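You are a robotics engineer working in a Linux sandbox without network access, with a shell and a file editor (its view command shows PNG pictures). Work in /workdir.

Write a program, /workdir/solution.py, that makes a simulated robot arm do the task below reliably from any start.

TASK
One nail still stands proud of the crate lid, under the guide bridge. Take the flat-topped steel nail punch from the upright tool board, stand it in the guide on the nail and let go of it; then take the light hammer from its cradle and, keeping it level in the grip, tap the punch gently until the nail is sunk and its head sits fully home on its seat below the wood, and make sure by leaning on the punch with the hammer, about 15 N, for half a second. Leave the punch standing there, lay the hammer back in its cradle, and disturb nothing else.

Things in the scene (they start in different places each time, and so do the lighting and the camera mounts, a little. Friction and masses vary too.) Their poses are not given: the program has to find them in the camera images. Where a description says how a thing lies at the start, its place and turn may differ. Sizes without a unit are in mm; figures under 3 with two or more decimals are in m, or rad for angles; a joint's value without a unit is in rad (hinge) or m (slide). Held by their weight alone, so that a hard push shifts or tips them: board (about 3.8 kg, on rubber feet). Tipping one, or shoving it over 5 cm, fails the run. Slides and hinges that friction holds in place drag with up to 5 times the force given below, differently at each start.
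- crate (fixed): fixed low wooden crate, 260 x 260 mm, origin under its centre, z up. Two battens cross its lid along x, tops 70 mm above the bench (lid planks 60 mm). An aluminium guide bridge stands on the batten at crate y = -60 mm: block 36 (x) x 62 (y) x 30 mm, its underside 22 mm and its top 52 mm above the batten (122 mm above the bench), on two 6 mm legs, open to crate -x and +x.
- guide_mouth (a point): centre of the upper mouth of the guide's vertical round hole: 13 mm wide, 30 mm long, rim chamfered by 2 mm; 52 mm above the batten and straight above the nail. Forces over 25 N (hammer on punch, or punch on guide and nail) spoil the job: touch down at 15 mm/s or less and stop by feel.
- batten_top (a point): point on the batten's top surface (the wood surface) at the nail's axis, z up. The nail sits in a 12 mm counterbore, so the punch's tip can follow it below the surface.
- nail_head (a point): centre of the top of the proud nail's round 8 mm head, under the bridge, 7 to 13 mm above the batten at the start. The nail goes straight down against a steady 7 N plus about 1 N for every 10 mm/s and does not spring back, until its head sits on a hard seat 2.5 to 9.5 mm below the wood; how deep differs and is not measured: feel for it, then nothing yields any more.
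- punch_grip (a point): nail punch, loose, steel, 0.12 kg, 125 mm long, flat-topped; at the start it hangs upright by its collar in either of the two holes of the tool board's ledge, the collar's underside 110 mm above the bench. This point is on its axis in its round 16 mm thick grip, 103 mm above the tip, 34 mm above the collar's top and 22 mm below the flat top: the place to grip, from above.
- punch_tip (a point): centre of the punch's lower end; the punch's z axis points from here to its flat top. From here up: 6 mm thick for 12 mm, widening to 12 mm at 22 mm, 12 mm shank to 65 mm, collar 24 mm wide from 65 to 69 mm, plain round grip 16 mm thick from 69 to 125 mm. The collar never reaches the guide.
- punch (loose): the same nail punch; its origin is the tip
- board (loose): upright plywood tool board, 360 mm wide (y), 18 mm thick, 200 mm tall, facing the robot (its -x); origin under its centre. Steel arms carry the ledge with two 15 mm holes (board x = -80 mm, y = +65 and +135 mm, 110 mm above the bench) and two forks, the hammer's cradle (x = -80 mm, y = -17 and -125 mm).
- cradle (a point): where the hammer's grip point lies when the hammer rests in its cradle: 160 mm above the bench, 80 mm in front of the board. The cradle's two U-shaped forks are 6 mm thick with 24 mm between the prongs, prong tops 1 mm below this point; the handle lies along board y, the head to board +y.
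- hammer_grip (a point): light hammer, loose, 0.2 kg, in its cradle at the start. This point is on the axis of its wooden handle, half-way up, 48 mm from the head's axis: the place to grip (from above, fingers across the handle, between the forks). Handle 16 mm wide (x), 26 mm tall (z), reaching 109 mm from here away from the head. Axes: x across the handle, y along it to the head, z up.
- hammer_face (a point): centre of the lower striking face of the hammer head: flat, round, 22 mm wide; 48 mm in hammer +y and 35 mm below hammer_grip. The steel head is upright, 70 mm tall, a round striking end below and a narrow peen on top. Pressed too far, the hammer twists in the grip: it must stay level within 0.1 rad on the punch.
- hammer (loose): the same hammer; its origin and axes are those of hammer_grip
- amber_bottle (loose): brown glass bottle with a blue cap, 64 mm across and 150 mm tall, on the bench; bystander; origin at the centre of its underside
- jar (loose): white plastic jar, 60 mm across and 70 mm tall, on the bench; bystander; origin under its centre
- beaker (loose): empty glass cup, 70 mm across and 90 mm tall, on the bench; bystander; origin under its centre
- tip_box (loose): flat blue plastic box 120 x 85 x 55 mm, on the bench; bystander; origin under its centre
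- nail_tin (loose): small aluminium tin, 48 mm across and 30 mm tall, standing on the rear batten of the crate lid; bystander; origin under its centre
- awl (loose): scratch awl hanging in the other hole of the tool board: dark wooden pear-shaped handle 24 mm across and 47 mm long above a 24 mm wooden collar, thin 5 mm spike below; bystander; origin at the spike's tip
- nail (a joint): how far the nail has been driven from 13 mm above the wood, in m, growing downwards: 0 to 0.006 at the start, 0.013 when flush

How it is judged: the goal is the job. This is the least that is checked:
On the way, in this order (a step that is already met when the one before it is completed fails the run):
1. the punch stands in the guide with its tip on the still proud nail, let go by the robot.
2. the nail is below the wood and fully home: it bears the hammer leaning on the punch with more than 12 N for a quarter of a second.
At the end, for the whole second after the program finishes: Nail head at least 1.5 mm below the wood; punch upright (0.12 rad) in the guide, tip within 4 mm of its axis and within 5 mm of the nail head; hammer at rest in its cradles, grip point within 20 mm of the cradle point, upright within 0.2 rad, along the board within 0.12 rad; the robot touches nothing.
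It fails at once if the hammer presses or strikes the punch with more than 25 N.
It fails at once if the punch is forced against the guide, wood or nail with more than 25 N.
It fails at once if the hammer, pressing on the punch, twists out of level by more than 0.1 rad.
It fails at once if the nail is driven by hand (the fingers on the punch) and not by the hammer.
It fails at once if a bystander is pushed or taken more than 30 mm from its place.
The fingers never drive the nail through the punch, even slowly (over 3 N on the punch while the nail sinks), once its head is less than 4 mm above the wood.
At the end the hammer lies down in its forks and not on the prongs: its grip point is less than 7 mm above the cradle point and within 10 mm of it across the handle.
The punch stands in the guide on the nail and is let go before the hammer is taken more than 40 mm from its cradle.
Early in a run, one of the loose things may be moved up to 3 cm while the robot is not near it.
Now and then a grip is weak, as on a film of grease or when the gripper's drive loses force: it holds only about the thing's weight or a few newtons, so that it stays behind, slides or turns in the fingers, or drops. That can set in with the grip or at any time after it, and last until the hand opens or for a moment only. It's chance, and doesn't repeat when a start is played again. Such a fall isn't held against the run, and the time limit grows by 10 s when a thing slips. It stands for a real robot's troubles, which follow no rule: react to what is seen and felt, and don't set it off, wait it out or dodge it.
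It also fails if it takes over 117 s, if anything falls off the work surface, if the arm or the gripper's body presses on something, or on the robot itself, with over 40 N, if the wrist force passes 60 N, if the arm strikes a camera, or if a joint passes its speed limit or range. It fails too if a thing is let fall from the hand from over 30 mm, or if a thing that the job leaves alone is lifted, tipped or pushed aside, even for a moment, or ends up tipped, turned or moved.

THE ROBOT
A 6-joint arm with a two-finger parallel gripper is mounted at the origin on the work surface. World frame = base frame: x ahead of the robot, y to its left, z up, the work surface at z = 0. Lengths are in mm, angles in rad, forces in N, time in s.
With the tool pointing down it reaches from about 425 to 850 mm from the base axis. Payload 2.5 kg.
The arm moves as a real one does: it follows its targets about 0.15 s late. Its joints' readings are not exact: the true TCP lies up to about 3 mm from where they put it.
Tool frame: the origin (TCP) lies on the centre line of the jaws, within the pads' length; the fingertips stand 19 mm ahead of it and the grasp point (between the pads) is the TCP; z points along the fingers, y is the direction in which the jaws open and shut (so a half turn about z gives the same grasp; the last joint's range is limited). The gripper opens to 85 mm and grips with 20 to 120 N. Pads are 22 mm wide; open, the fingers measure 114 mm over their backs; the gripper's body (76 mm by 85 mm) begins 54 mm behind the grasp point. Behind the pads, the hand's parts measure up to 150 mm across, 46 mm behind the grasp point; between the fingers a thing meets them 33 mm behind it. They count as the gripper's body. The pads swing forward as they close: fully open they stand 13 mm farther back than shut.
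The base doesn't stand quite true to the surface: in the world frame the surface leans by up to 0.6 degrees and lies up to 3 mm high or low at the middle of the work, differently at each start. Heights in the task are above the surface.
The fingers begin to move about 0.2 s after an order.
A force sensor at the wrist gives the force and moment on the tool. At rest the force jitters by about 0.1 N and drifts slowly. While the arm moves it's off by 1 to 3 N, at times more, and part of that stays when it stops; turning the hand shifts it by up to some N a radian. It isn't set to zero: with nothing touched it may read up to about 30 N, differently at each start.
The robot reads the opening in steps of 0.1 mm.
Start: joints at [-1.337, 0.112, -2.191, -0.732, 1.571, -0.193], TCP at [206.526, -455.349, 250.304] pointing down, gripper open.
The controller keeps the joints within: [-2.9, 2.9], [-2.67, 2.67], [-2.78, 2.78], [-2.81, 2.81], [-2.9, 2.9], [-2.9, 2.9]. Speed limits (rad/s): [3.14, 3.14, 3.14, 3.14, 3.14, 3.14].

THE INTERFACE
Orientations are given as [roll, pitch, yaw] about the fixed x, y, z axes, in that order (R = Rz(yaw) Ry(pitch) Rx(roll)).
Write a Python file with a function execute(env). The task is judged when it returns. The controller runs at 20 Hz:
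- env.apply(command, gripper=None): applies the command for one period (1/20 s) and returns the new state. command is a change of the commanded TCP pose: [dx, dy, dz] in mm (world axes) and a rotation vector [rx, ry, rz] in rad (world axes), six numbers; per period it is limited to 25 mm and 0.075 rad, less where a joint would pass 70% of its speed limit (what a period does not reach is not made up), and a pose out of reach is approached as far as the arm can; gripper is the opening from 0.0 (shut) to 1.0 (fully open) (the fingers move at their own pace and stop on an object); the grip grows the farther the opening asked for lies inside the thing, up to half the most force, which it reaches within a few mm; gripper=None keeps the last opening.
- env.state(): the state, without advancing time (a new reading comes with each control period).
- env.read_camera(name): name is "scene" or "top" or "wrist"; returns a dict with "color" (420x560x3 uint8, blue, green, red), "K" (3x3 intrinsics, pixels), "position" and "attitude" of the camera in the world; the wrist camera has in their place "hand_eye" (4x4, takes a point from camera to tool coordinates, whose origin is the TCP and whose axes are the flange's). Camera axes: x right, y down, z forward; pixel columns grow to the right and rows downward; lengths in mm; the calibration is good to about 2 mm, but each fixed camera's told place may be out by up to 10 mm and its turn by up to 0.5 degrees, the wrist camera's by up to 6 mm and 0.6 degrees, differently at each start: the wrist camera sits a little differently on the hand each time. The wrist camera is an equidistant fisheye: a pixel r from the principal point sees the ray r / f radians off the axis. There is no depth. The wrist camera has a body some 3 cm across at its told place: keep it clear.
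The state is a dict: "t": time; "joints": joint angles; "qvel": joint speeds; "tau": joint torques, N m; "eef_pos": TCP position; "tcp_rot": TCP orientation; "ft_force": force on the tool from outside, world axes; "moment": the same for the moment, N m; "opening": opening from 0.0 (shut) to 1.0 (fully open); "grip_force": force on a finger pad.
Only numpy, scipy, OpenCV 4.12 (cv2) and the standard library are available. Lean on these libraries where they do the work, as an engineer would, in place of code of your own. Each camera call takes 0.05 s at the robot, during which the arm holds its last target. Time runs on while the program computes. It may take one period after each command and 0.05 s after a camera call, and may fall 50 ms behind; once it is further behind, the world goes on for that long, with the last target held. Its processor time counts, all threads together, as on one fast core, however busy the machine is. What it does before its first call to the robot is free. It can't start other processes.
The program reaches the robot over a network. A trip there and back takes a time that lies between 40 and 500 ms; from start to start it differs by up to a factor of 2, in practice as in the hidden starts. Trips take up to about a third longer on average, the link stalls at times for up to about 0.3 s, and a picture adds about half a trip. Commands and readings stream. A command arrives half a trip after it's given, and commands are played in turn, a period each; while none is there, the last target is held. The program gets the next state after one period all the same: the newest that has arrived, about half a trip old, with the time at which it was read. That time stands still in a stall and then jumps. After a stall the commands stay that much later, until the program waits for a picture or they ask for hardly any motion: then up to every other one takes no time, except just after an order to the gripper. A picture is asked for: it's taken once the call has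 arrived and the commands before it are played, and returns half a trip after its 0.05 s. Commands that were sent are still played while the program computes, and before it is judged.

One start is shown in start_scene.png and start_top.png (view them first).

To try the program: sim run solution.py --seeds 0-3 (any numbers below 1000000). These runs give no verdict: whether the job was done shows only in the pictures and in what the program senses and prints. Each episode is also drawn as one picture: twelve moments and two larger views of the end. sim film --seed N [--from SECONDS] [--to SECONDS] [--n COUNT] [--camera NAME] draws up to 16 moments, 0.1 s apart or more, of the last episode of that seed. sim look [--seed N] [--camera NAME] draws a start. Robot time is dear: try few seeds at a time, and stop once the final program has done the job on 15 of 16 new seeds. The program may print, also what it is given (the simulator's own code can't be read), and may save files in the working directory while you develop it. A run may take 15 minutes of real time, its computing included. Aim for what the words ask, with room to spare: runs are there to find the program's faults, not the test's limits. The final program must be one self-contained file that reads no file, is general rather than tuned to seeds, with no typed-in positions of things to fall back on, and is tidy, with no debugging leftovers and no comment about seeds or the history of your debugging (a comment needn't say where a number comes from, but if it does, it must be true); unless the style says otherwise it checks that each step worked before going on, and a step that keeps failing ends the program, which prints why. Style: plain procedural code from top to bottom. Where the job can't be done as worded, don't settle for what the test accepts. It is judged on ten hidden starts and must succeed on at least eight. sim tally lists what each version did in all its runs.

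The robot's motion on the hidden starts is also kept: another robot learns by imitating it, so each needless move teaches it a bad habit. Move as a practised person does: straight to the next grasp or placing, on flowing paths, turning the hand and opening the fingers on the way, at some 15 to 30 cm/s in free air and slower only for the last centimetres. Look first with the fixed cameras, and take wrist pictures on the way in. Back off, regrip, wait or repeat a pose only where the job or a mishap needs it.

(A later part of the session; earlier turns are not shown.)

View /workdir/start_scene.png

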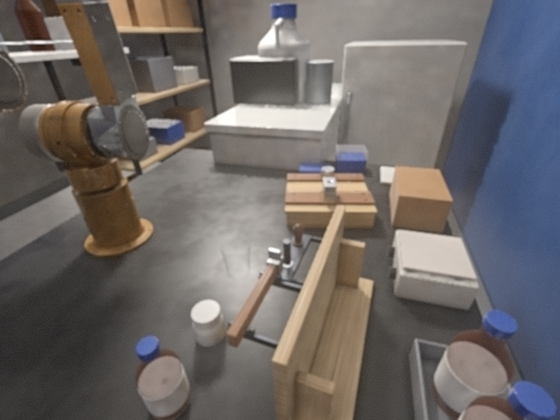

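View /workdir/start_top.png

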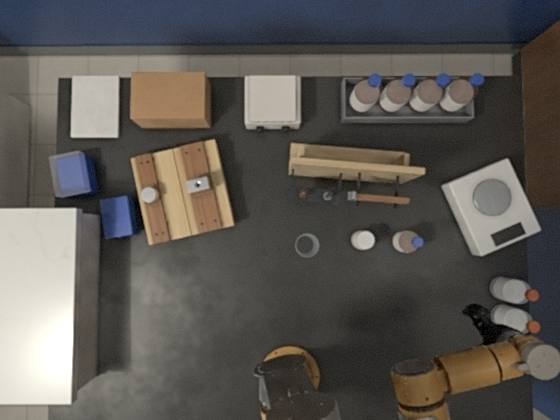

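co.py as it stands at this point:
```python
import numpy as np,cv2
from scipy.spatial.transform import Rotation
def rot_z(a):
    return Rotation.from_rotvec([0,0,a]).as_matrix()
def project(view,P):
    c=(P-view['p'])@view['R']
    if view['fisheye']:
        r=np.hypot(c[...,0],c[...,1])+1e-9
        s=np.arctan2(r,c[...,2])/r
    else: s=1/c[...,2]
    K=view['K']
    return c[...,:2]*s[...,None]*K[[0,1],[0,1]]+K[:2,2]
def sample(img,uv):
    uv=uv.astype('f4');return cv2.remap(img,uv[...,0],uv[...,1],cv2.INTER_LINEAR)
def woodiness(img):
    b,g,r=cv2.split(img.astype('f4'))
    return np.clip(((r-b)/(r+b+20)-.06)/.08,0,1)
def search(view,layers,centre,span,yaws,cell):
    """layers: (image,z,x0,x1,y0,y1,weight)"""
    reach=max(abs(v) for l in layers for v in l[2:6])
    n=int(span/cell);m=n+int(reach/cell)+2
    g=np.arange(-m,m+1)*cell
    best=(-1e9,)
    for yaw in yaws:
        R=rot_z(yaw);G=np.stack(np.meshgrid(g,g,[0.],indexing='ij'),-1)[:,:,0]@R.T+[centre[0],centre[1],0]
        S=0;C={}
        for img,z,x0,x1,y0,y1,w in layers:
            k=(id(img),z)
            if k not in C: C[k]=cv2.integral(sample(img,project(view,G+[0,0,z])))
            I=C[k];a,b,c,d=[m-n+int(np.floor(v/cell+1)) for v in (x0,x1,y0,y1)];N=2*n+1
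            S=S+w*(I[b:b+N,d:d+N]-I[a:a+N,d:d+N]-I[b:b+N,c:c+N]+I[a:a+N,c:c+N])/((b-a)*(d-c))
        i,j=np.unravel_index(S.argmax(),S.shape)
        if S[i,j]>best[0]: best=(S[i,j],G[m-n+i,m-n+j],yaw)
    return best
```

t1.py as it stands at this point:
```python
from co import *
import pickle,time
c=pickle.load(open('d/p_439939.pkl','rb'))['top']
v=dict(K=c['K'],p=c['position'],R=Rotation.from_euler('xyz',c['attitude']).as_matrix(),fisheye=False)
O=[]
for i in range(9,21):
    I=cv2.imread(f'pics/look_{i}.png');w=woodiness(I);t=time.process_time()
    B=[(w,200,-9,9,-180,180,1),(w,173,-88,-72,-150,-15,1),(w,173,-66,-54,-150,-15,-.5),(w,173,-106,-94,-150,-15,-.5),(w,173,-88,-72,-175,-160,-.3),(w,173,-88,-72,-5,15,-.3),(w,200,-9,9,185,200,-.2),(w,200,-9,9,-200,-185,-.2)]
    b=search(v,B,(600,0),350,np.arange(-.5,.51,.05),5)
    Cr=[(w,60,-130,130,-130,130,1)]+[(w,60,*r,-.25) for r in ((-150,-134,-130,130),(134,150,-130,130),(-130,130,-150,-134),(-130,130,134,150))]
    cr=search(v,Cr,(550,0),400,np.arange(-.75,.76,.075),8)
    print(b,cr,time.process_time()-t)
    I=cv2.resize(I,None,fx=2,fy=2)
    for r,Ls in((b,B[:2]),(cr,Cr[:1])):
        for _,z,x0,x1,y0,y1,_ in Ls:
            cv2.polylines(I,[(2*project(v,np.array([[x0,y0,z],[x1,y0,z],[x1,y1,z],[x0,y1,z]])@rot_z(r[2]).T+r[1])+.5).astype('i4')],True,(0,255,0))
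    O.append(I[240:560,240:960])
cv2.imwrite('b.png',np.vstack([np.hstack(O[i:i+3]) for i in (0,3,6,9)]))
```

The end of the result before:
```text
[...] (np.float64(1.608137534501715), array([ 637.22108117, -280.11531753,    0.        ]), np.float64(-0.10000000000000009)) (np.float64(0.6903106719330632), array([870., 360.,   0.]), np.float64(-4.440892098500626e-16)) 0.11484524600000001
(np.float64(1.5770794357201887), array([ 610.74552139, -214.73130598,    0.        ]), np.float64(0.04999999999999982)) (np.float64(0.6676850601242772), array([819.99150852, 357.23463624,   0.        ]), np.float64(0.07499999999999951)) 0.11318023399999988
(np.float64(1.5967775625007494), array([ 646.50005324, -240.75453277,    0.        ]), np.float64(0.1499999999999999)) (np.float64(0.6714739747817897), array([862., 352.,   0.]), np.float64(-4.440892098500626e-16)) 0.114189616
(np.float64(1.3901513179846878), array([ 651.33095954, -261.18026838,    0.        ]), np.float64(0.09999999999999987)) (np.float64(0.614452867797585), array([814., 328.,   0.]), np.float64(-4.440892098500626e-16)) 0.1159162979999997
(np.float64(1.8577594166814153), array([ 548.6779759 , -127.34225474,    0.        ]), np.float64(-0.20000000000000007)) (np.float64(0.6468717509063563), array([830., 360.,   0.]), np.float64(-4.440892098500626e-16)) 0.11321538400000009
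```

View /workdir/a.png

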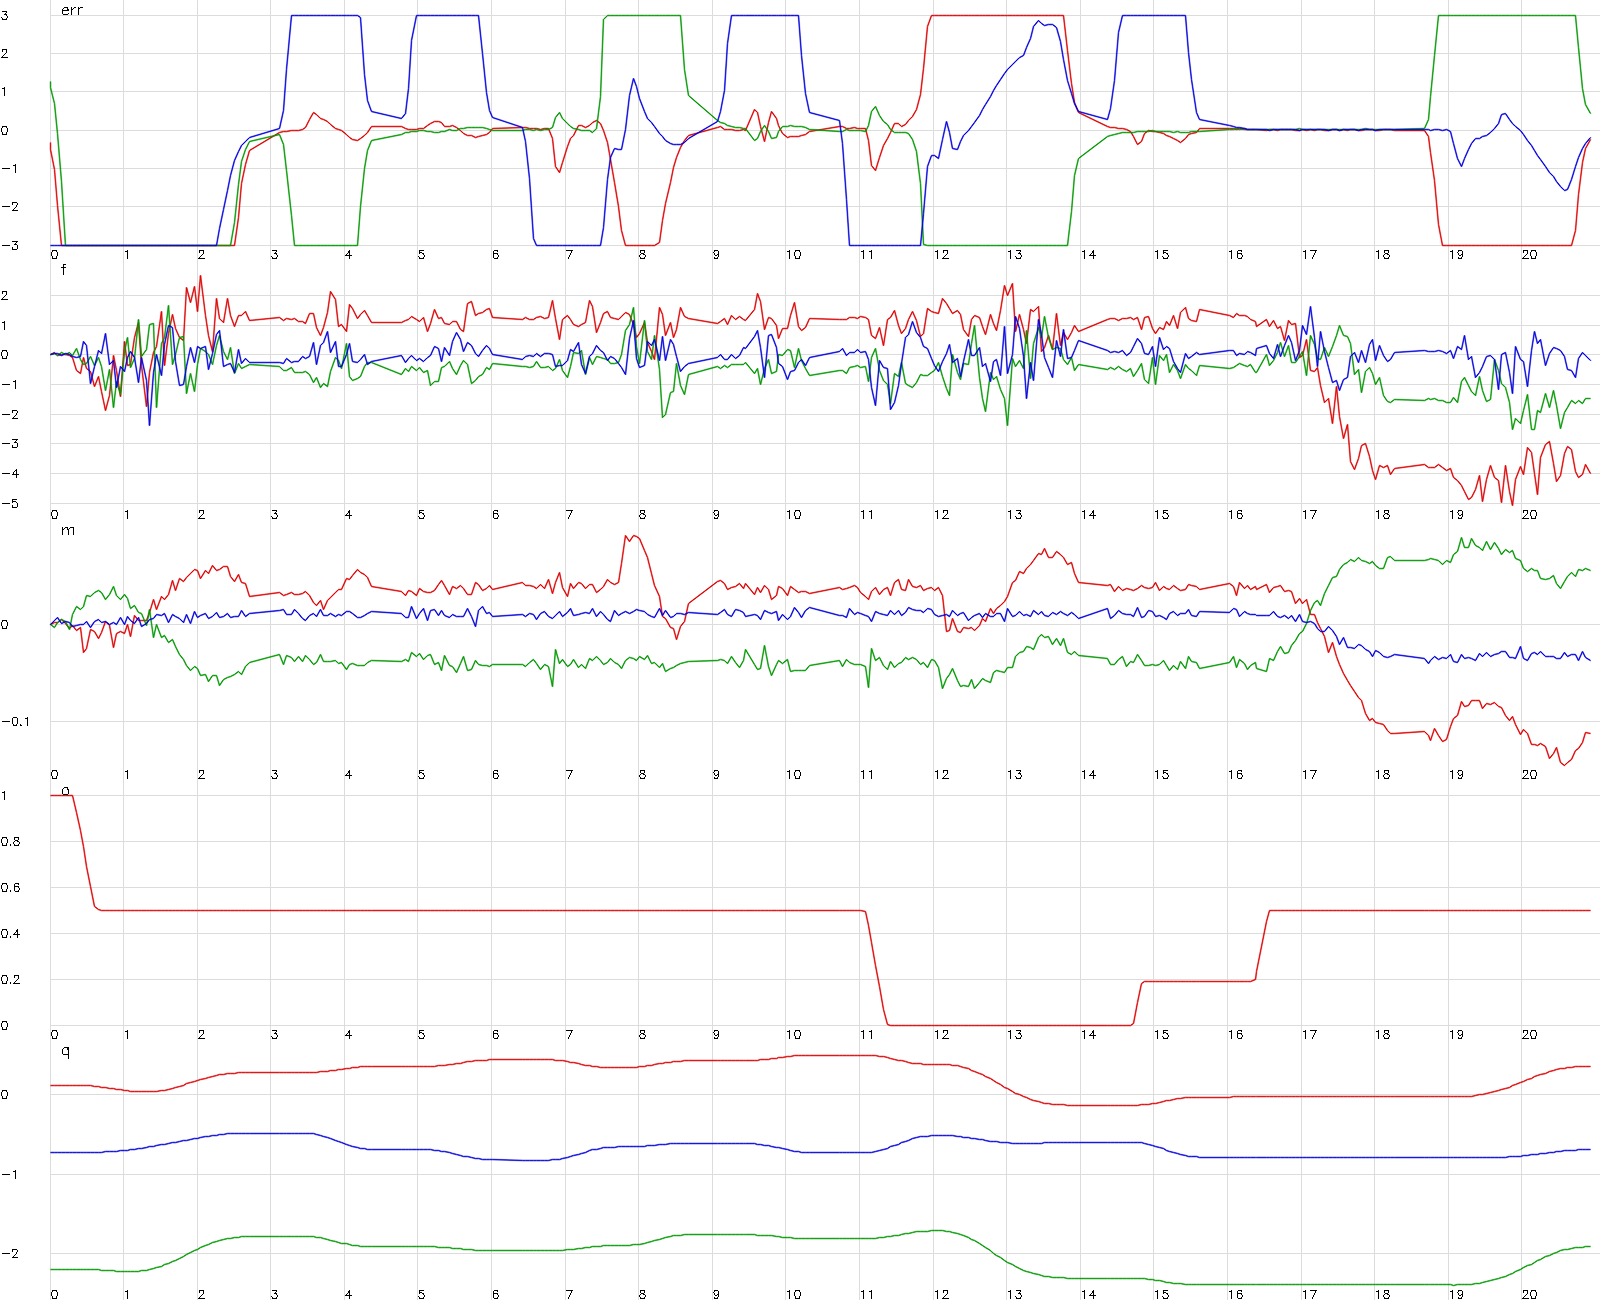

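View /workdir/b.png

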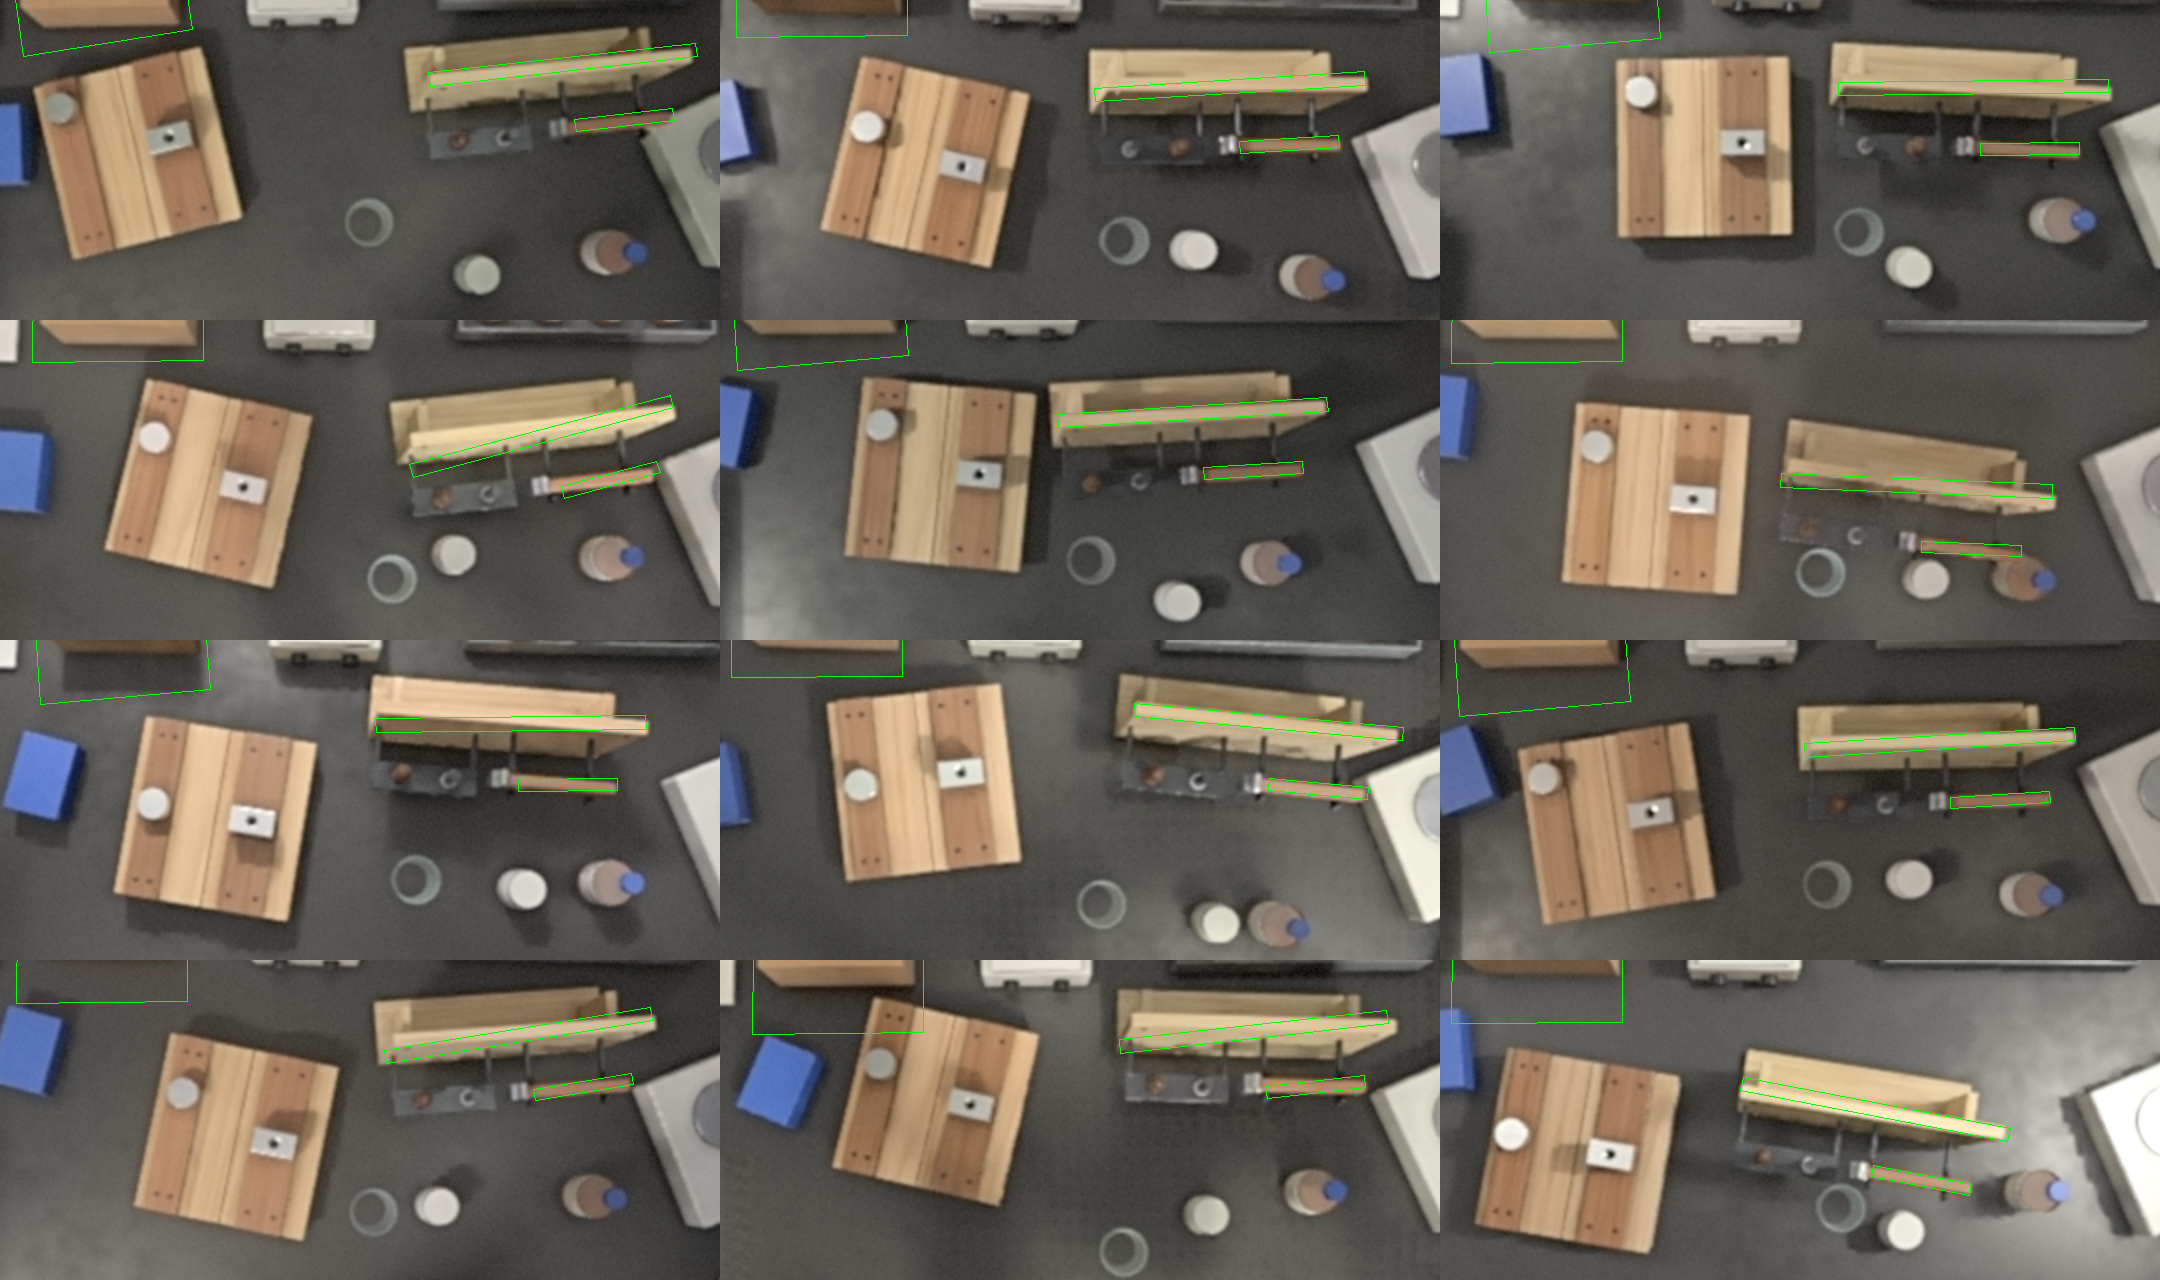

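```bash
cd /workdir; python3 -c "
from co import *
O=[]
for i in (9,10,12,15,17,20):
    I=cv2.imread(f'pics/look_{i}.png');O.append((woodiness(I)*255).astype('u1'));print(I[200,180],I[190,200],I[100,170],I[300,280])
cv2.imwrite('a.png',np.vstack([np.hstack(O[:3]),np.hstack(O[3:])]))"
```

View /workdir/a.png

```text
[131 174 207] [158 167 165] [ 99 135 173] [75 80 81]
[144 178 211] [39 60 84] [115 156 194] [62 65 67]
[ 85 106 125] [ 97 128 173] [111 148 184] [60 64 66]
[83 86 88] [104 130 170] [134 171 203] [76 79 81]
[ 83 113 151] [113 150 187] [101 138 173] [67 72 74]
[124 161 194] [ 79 110 143] [115 152 189] [82 85 87]
```

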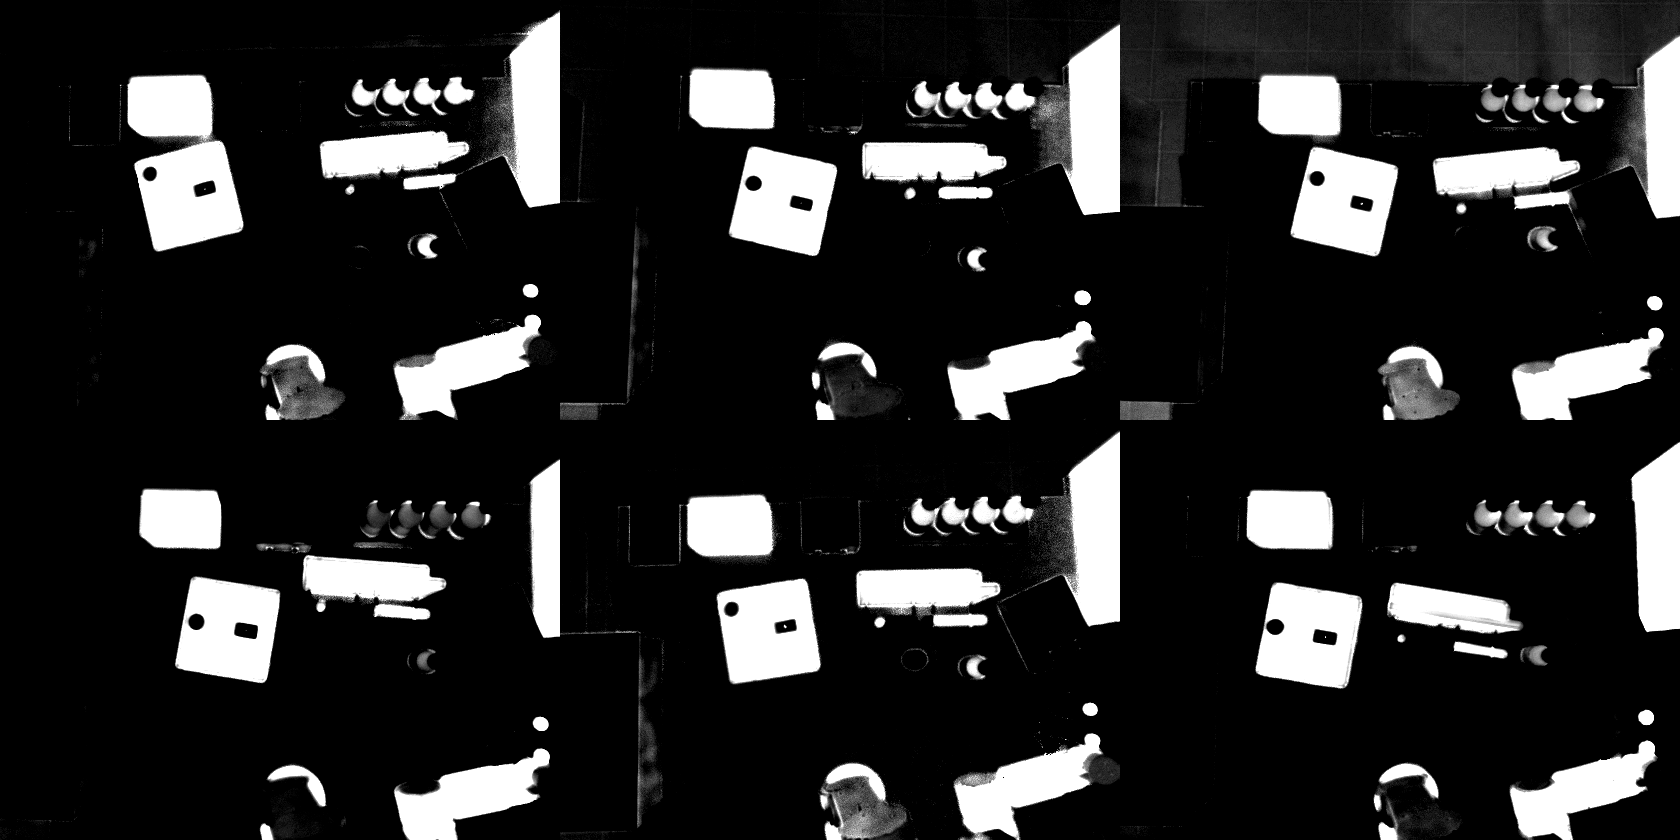

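```bash
cd /workdir; cat > ed.py <<'E'
import numpy as np,cv2
from scipy.spatial.transform import Rotation
def rot(v): return Rotation.from_rotvec(v).as_matrix()
def rot_z(a): return rot([0,0,a])
def mkview(c,s):
    return dict(raw=c['color'],img=np.sqrt(cv2.GaussianBlur(c['color'].astype('f4'),(0,0),.7)*255),K=c['K'],he=c['hand_eye'],p=s['eef_pos'],R=Rotation.from_euler('xyz',s['tcp_rot']).as_matrix(),w=s['opening']*85)
def pix(v,T,cal):
    c=(T-v['he'][:3,3]-cal[:3])@(rot(cal[3:6])@v['he'][:3,:3])
    r=np.hypot(c[...,0],c[...,1])+1e-9;K=v['K']
    return c[...,:2]*(np.arctan2(r,c[...,2])/r)[...,None]*K[[0,1],[0,1]]+K[:2,2]
def tool(v,P): return (P-v['p'])@v['R']
def sample(img,uv):
    f=uv.astype('f4').reshape(uv.shape[0],-1,2)
    return cv2.remap(img,f,None,cv2.INTER_LINEAR,borderMode=cv2.BORDER_REPLICATE).reshape(uv.shape[:-1]+img.shape[2:])
def line(a,b,n=1): return np.linspace(a,b,5*n+2)[1:-1].reshape(n,5,3)
def arc(r,z,a0,a1,n):
    a=np.linspace(a0,a1,5*n).reshape(n,5);return np.stack([r*np.cos(a),r*np.sin(a),z+0*a],-1)
def normals(uv):
    t=np.gradient(uv,axis=-2);t/=np.linalg.norm(t,axis=-1,keepdims=True)+1e-9
    return t[...,::-1]*[1,-1]
def fit(model,x0,sig,radii,start=None):
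    x=np.array(x0 if start is None else start,float);sig=np.array(sig,float)
    for r in radii:
        M=model(x);uv=np.concatenate([u for _,u in M]);n=normals(uv)
        k=np.arange(-r-1,r+1.1,.5)
        prof=np.concatenate([sample(v['img'],u[:,:,None]+normals(u)[:,:,None]*k[:,None]).mean(1) for v,u in M])
        g=np.linalg.norm(prof[:,2:]-prof[:,:-2],axis=-1);k=k[1:-1]
        peak=(g[:,1:-1]>=g[:,:-2])&(g[:,1:-1]>g[:,2:])
        sc=peak*np.sqrt(g[:,1:-1])*np.exp(-.7*(k[1:-1]/r)**2)
        j=sc.argmax(1)+1;i=np.arange(len(j));a,b,c=g[i,j-1],g[i,j],g[i,j+1]
        d=k[j]+.25*np.clip((a-c)/(a-2*b+c-1e-6),-1,1)
        w=np.clip((b-2)/8,0,1)*(sc.max(1)>0)
        J=np.stack([((np.concatenate([u for _,u in model(x+e*.01)])-uv)*n).sum(-1).mean(1)/.01 for e in np.diag(sig)],1)
        pr=(x0-x)/sig;dx=np.zeros(len(x))
        for s in (r,r/2,r/4+.2,r/6+.3,r/6+.3):
            W=w/(1+((d-J@dx)/s)**2)/.25
            H=J.T@(J*W[:,None])+np.eye(len(x));dx=np.linalg.solve(H,J.T@(W*d)+pr)
        x=x+dx*sig;res=d-J@dx
    return x,np.mean(w*(abs(res)<1)),np.sqrt(np.diag(np.linalg.inv(H)))*sig,res
def scan(v,UV):
    n=normals(UV[len(UV)//2])
    g=np.linalg.norm((sample(v['img'],UV+n)-sample(v['img'],UV-n)).mean(-2),axis=-1)
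    return (g/(g+15)).mean(-1)
def draw(v,uvs,box,k=4,gam=.7):
    x,y,w,h=box;I=cv2.resize((255*(v['raw'][y:y+h,x:x+w]/255.)**gam).astype('u1'),None,fx=k,fy=k,interpolation=cv2.INTER_CUBIC)
    for uv in uvs:
        for p in uv.reshape(-1,2):
            q=((p-[x,y]+.5)*k-.5);cv2.circle(I,(int(round(q[0])),int(round(q[1]))),1,(0,255,0),-1)
    return I
def grid(*ax): return np.stack(np.meshgrid(*ax,indexing='ij'),-1).reshape(-1,len(ax))
def pads(w,q=np.zeros(8)):
    tip=19+q[0]-.935*(56.9-np.sqrt(57.15**2-(w/2-4.9)**2));E=[]
    for s in (-1,1):
        a,b=s*(w/2+q[1]),s*(w/2+7.5+q[2]);X=11+q[3]
        E+=[line([X,a,tip],[X,a,tip-35],3),line([X,b,tip],[X,b,tip-35],3),line([X,a,tip],[X,b,tip])]
        b2=s*(w/2+14+q[4])
        E+=[line([7+q[5],b,tip-10+q[6]],[7+q[5],b2-s*2,tip-10+q[6]])]
        if s>0:E+=[line([7+q[5],b2,tip-14],[7+q[5],b2,tip-30],2)]
        if s<0:E+=[line([X,a,tip],[-X,a,tip],2),line([-X,a,tip],[-X,a,tip-30],2)]
    return np.concatenate(E)
def guide():
    C=np.array([[18,31,0],[-18,31,0],[-18,-31,0],[18,-31,0.]])
    return np.concatenate([line(C[i-1],C[i],3 if i%2 else 4) for i in range(4)])
E
cat > t2.py <<'E'
from ed import *
import pickle,time
np.set_printoptions(precision=3,suppress=True)
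L,P=pickle.load(open('d/probe1.pkl','rb'));V=[mkview(c,s) for _,c,s in P]
D=pickle.load(open('d/p_439939.pkl','rb'));V.append(mkview(D['wrist'],L[0][1]))
G=grid(*[np.arange(-8,8.1,1)]*2,np.arange(-6,6.1,2))
O=[]
for i in (0,2,4,6,7,9):
    v=V[i];t=time.process_time();s=scan(v,pix(v,pads(v['w'])-G[:,None,None],np.zeros(6)));c0=np.r_[G[s.argmax()],0,0,0]
    x,q,sd,_=fit(lambda x:[(v,pix(v,pads(v['w']),x))],np.zeros(6),[4]*3+[.005]*3,(3,2,2),c0)
    print(i,c0[:3],s.max(),x,q,sd,time.process_time()-t)
    O.append(draw(v,[pix(v,pads(v['w']),x)],(110,255,280,95),3))
cv2.imwrite('a.png',np.vstack([np.hstack(O[i:i+2]) for i in (0,2,4)]))
def gm(x): return [(v,pix(v,tool(v,guide()@rot_z(x[9]).T+x[6:9]),x)) for v in V[5:8]]
cal=x
for v in V[5:8]:
    G=grid(np.arange(400,450,1.),np.arange(90,140,1.),[122]);s=scan(v,pix(v,tool(v,guide()@rot_z(-.25).T+G[:,None,None]),cal));g=G[s.argmax()];print(g,s.max())
    print(fit(lambda x:[(v,pix(v,tool(v,guide()@rot_z(x[3]).T+x[:3]),cal))],np.r_[g,-.25],[9,9,4,.1],(4,3,2))[:3])
print(fit(gm,np.r_[cal,g,-.25],[4]*3+[.005]*3+[9,9,4,.1],(6,4,3,2))[:3])
E
python3 t2.py
```

View /workdir/a.png

```text
0 [ 4. -2.  6.] 0.6304365 [ 3.779 -2.454  5.8    0.002  0.002 -0.004] 0.70201963 [0.627 0.637 0.706 0.004 0.005 0.004] 0.04064849199999998
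2 [ 5. -2.  4.] 0.6732736 [ 3.945 -1.9    4.324  0.002  0.002  0.002] 0.71120244 [0.633 0.635 0.72  0.004 0.005 0.004] 0.03962795099999994
4 [ 4. -2.  4.] 0.70125586 [ 3.893 -2.621  4.426  0.001  0.001 -0.006] 0.65543276 [0.638 0.64  0.716 0.004 0.005 0.004] 0.03303213100000013
6 [ 6. -2.  2.] 0.77057654 [ 5.769 -2.112  2.05  -0.001  0.001 -0.002] 0.76249975 [0.761 0.636 0.936 0.004 0.005 0.004] 0.03005508800000012
7 [ 4. -2.  6.] 0.6926623 [ 2.183 -2.068  8.064  0.001  0.001  0.   ] 0.36363637 [0.675 0.663 0.825 0.004 0.005 0.004] 0.03211490000000006
9 [ 3. -3.  6.] 0.72050804 [ 1.921 -2.524  7.042  0.004  0.002 -0.005] 0.7377344 [0.525 0.655 0.618 0.004 0.005 0.004] 0.032191670000000006
[422. 116. 122.] 0.78926915
(array([421.911, 114.747, 125.731,  -0.223]), np.float32(0.9285714), array([0.19 , 0.511, 1.472, 0.01 ]))
[421. 116. 122.] 0.7124447
(array([421.443, 114.539, 124.44 ,  -0.224]), np.float32(0.85714287), array([0.179, 0.466, 1.205, 0.01 ]))
[420. 116. 122.] 0.70691985
(array([420.143, 116.186, 121.985,  -0.226]), np.float32(0.9285714), array([0.479, 0.216, 1.168, 0.01 ]))
(array([  1.42 ,  -2.426,   7.634,  -0.001,   0.004,  -0.005, 420.528,
       114.959, 122.607,  -0.223]), np.float32(0.88095236), array([1.029, 1.018, 2.86 , 0.004, 0.004, 0.005, 0.196, 0.173, 2.86 ,
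       0.008]))
```

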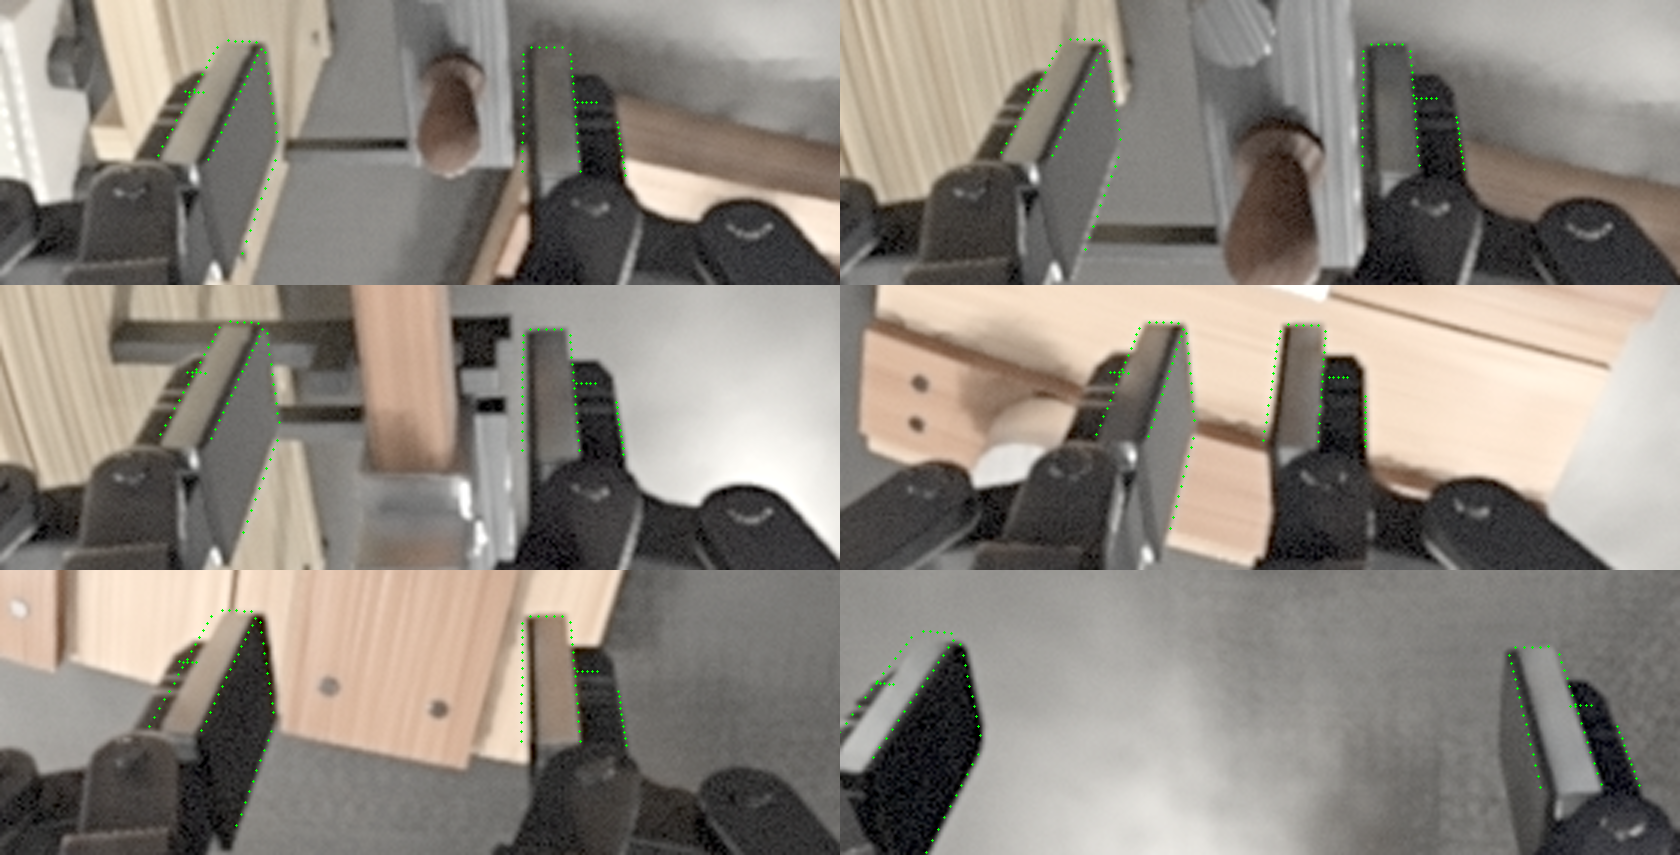

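```bash
cd /workdir; cat >> co.py <<'E'
def top_find(c):
    v=dict(K=c['K'],p=c['position'],R=Rotation.from_euler('xyz',c['attitude']).as_matrix(),fisheye=False)
    b,g,r=cv2.split(c['color'].astype('f4'));w=np.clip((r-b-15)/45,0,1)
    B=[(w,200,-9,9,-180,180,1),(w,173,-88,-72,-150,-10,1),(w,173,-69,-57,-150,-10,-.5),(w,173,-103,-91,-150,-10,-.5),(w,173,-88,-72,-175,-160,-.3),(w,173,-88,-72,-5,15,-.3),(w,200,-9,9,185,200,-.2),(w,200,-9,9,-200,-185,-.2)]
    b=search(v,B,(600,0),350,np.arange(-.5,.51,.05),5)
    Cr=[(w,122,-18,18,-31,31,-1),(w,122,-30,30,-43,43,.8),(w,65,-90,90,-60,180,1)]
    cr=search(v,Cr,(550,0),400,np.arange(-.7,.71,.1),5)
    return v,b,cr,B,Cr
E
cat > t1.py <<'E'
from co import *
import pickle,time
c=pickle.load(open('d/p_439939.pkl','rb'))['top']
O=[]
for i in range(9,21):
    I=c['color']=cv2.imread(f'pics/look_{i}.png');t=time.process_time()
    v,b,cr,B,Cr=top_find(c)
    print(b[0],cr[0],time.process_time()-t)
    I=cv2.resize(I,None,fx=2,fy=2)
    for r,Ls in((b,B[:2]),(cr,Cr[:1])):
        for _,z,x0,x1,y0,y1,_ in Ls:
            cv2.polylines(I,[(2*project(v,np.array([[x0,y0,z],[x1,y0,z],[x1,y1,z],[x0,y1,z]])@rot_z(r[2]).T+r[1])+.5).astype('i4')],True,(0,255,0))
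    O.append(I[280:520,300:960])
cv2.imwrite('b.png',np.vstack([np.hstack(O[i:i+3]) for i in (0,3,6,9)]))
E
python3 t1.py
cat co.py > probe.py; cat >> probe.py <<'E'
import pickle
Ro=Rotation
def execute(env):
    np.set_printoptions(precision=3,suppress=True)
    L=[];P=[]
    cur=[np.array([206.526,-455.349,250.304]),Ro.from_euler('xyz',[np.pi,0,-1.144])]
    def ap(c,g=None):
        s=env.apply(c,g);L.append((cur[0].copy(),s));return s
    def mv(p,yaw,T,g=None,tilt=(0,0,0)):
        p=np.array(p,float);R=Ro.from_rotvec(tilt)*Ro.from_euler('xyz',[np.pi,0,yaw]);dp=p-cur[0];dr=(R*cur[1].inv()).as_rotvec()
        n=int(T*20);u=np.linspace(0,1,n+1);u=np.diff(u**3*(10-15*u+6*u*u))
        for k in u:
            cur[0]=cur[0]+dp*k;ap(np.r_[dp*k,dr*k],g)
        cur[1]=R
    def pic(name,n=6):
        for i in range(n):ap(np.zeros(6))
        s0=env.state();c=env.read_camera('wrist');s=env.state();P.append((name,c,s));return s['t']-s0['t']
    top=env.read_camera('top');_,b,cr,_,_=top_find(top);print(b,cr)
    print(pic('s',0),P[0][1]['hand_eye'],P[0][1]['K'])
    y=b[2]-np.pi/2;B=lambda *p:rot_z(b[2])@p+b[1];g=cr[1]
    mv(B(-80,-45,250),y,2,.45);pic('h')
    mv(B(-80,60,280),y,1);pic('a')
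    mv(B(-80,100,225),y,.8);pic('b')
    mv(g+[0,0,260],y,1.5);pic('g')
    mv(g+[0,0,230],0.6,2.2,.8);pic('g')
    mv(g+[0,0,210],0,1.2,.3,(0,-.4,0));pic('g')
    mv(g+[0,0,210],0,1.5,.6,(0,.3,0));pic('g')
    pickle.dump((L,P,top,b,cr),open('/workdir/d/q_%d.pkl'%int(abs(top['position'][0])*1000),'wb'))
E
```

View /workdir/b.png

```text
1.4524815109787539 1.1989510736804148 0.20597535299999992
1.820182248149911 1.2157122349102707 0.18822724999999996
1.6255441509421746 1.1665100368657035 0.18152306900000004
1.7935636726194477 1.1833772067397546 0.18885507199999996
1.448719207128533 1.098801464888461 0.19077710300000006
1.6911888684051943 1.2194761886059937 0.18728664799999994
1.7509146166867968 1.1625410020130642 0.19090824299999998
1.7590498096590286 1.1831868296952905 0.18509704500000002
1.6177817284296176 1.1707562867786092 0.19156285400000028
1.608264817703534 1.1903917136652058 0.19525675999999992
1.822145560837941 1.1821694831054212 0.187372549
1.87519010066508 1.1848013832184345 0.18247472100000017
```

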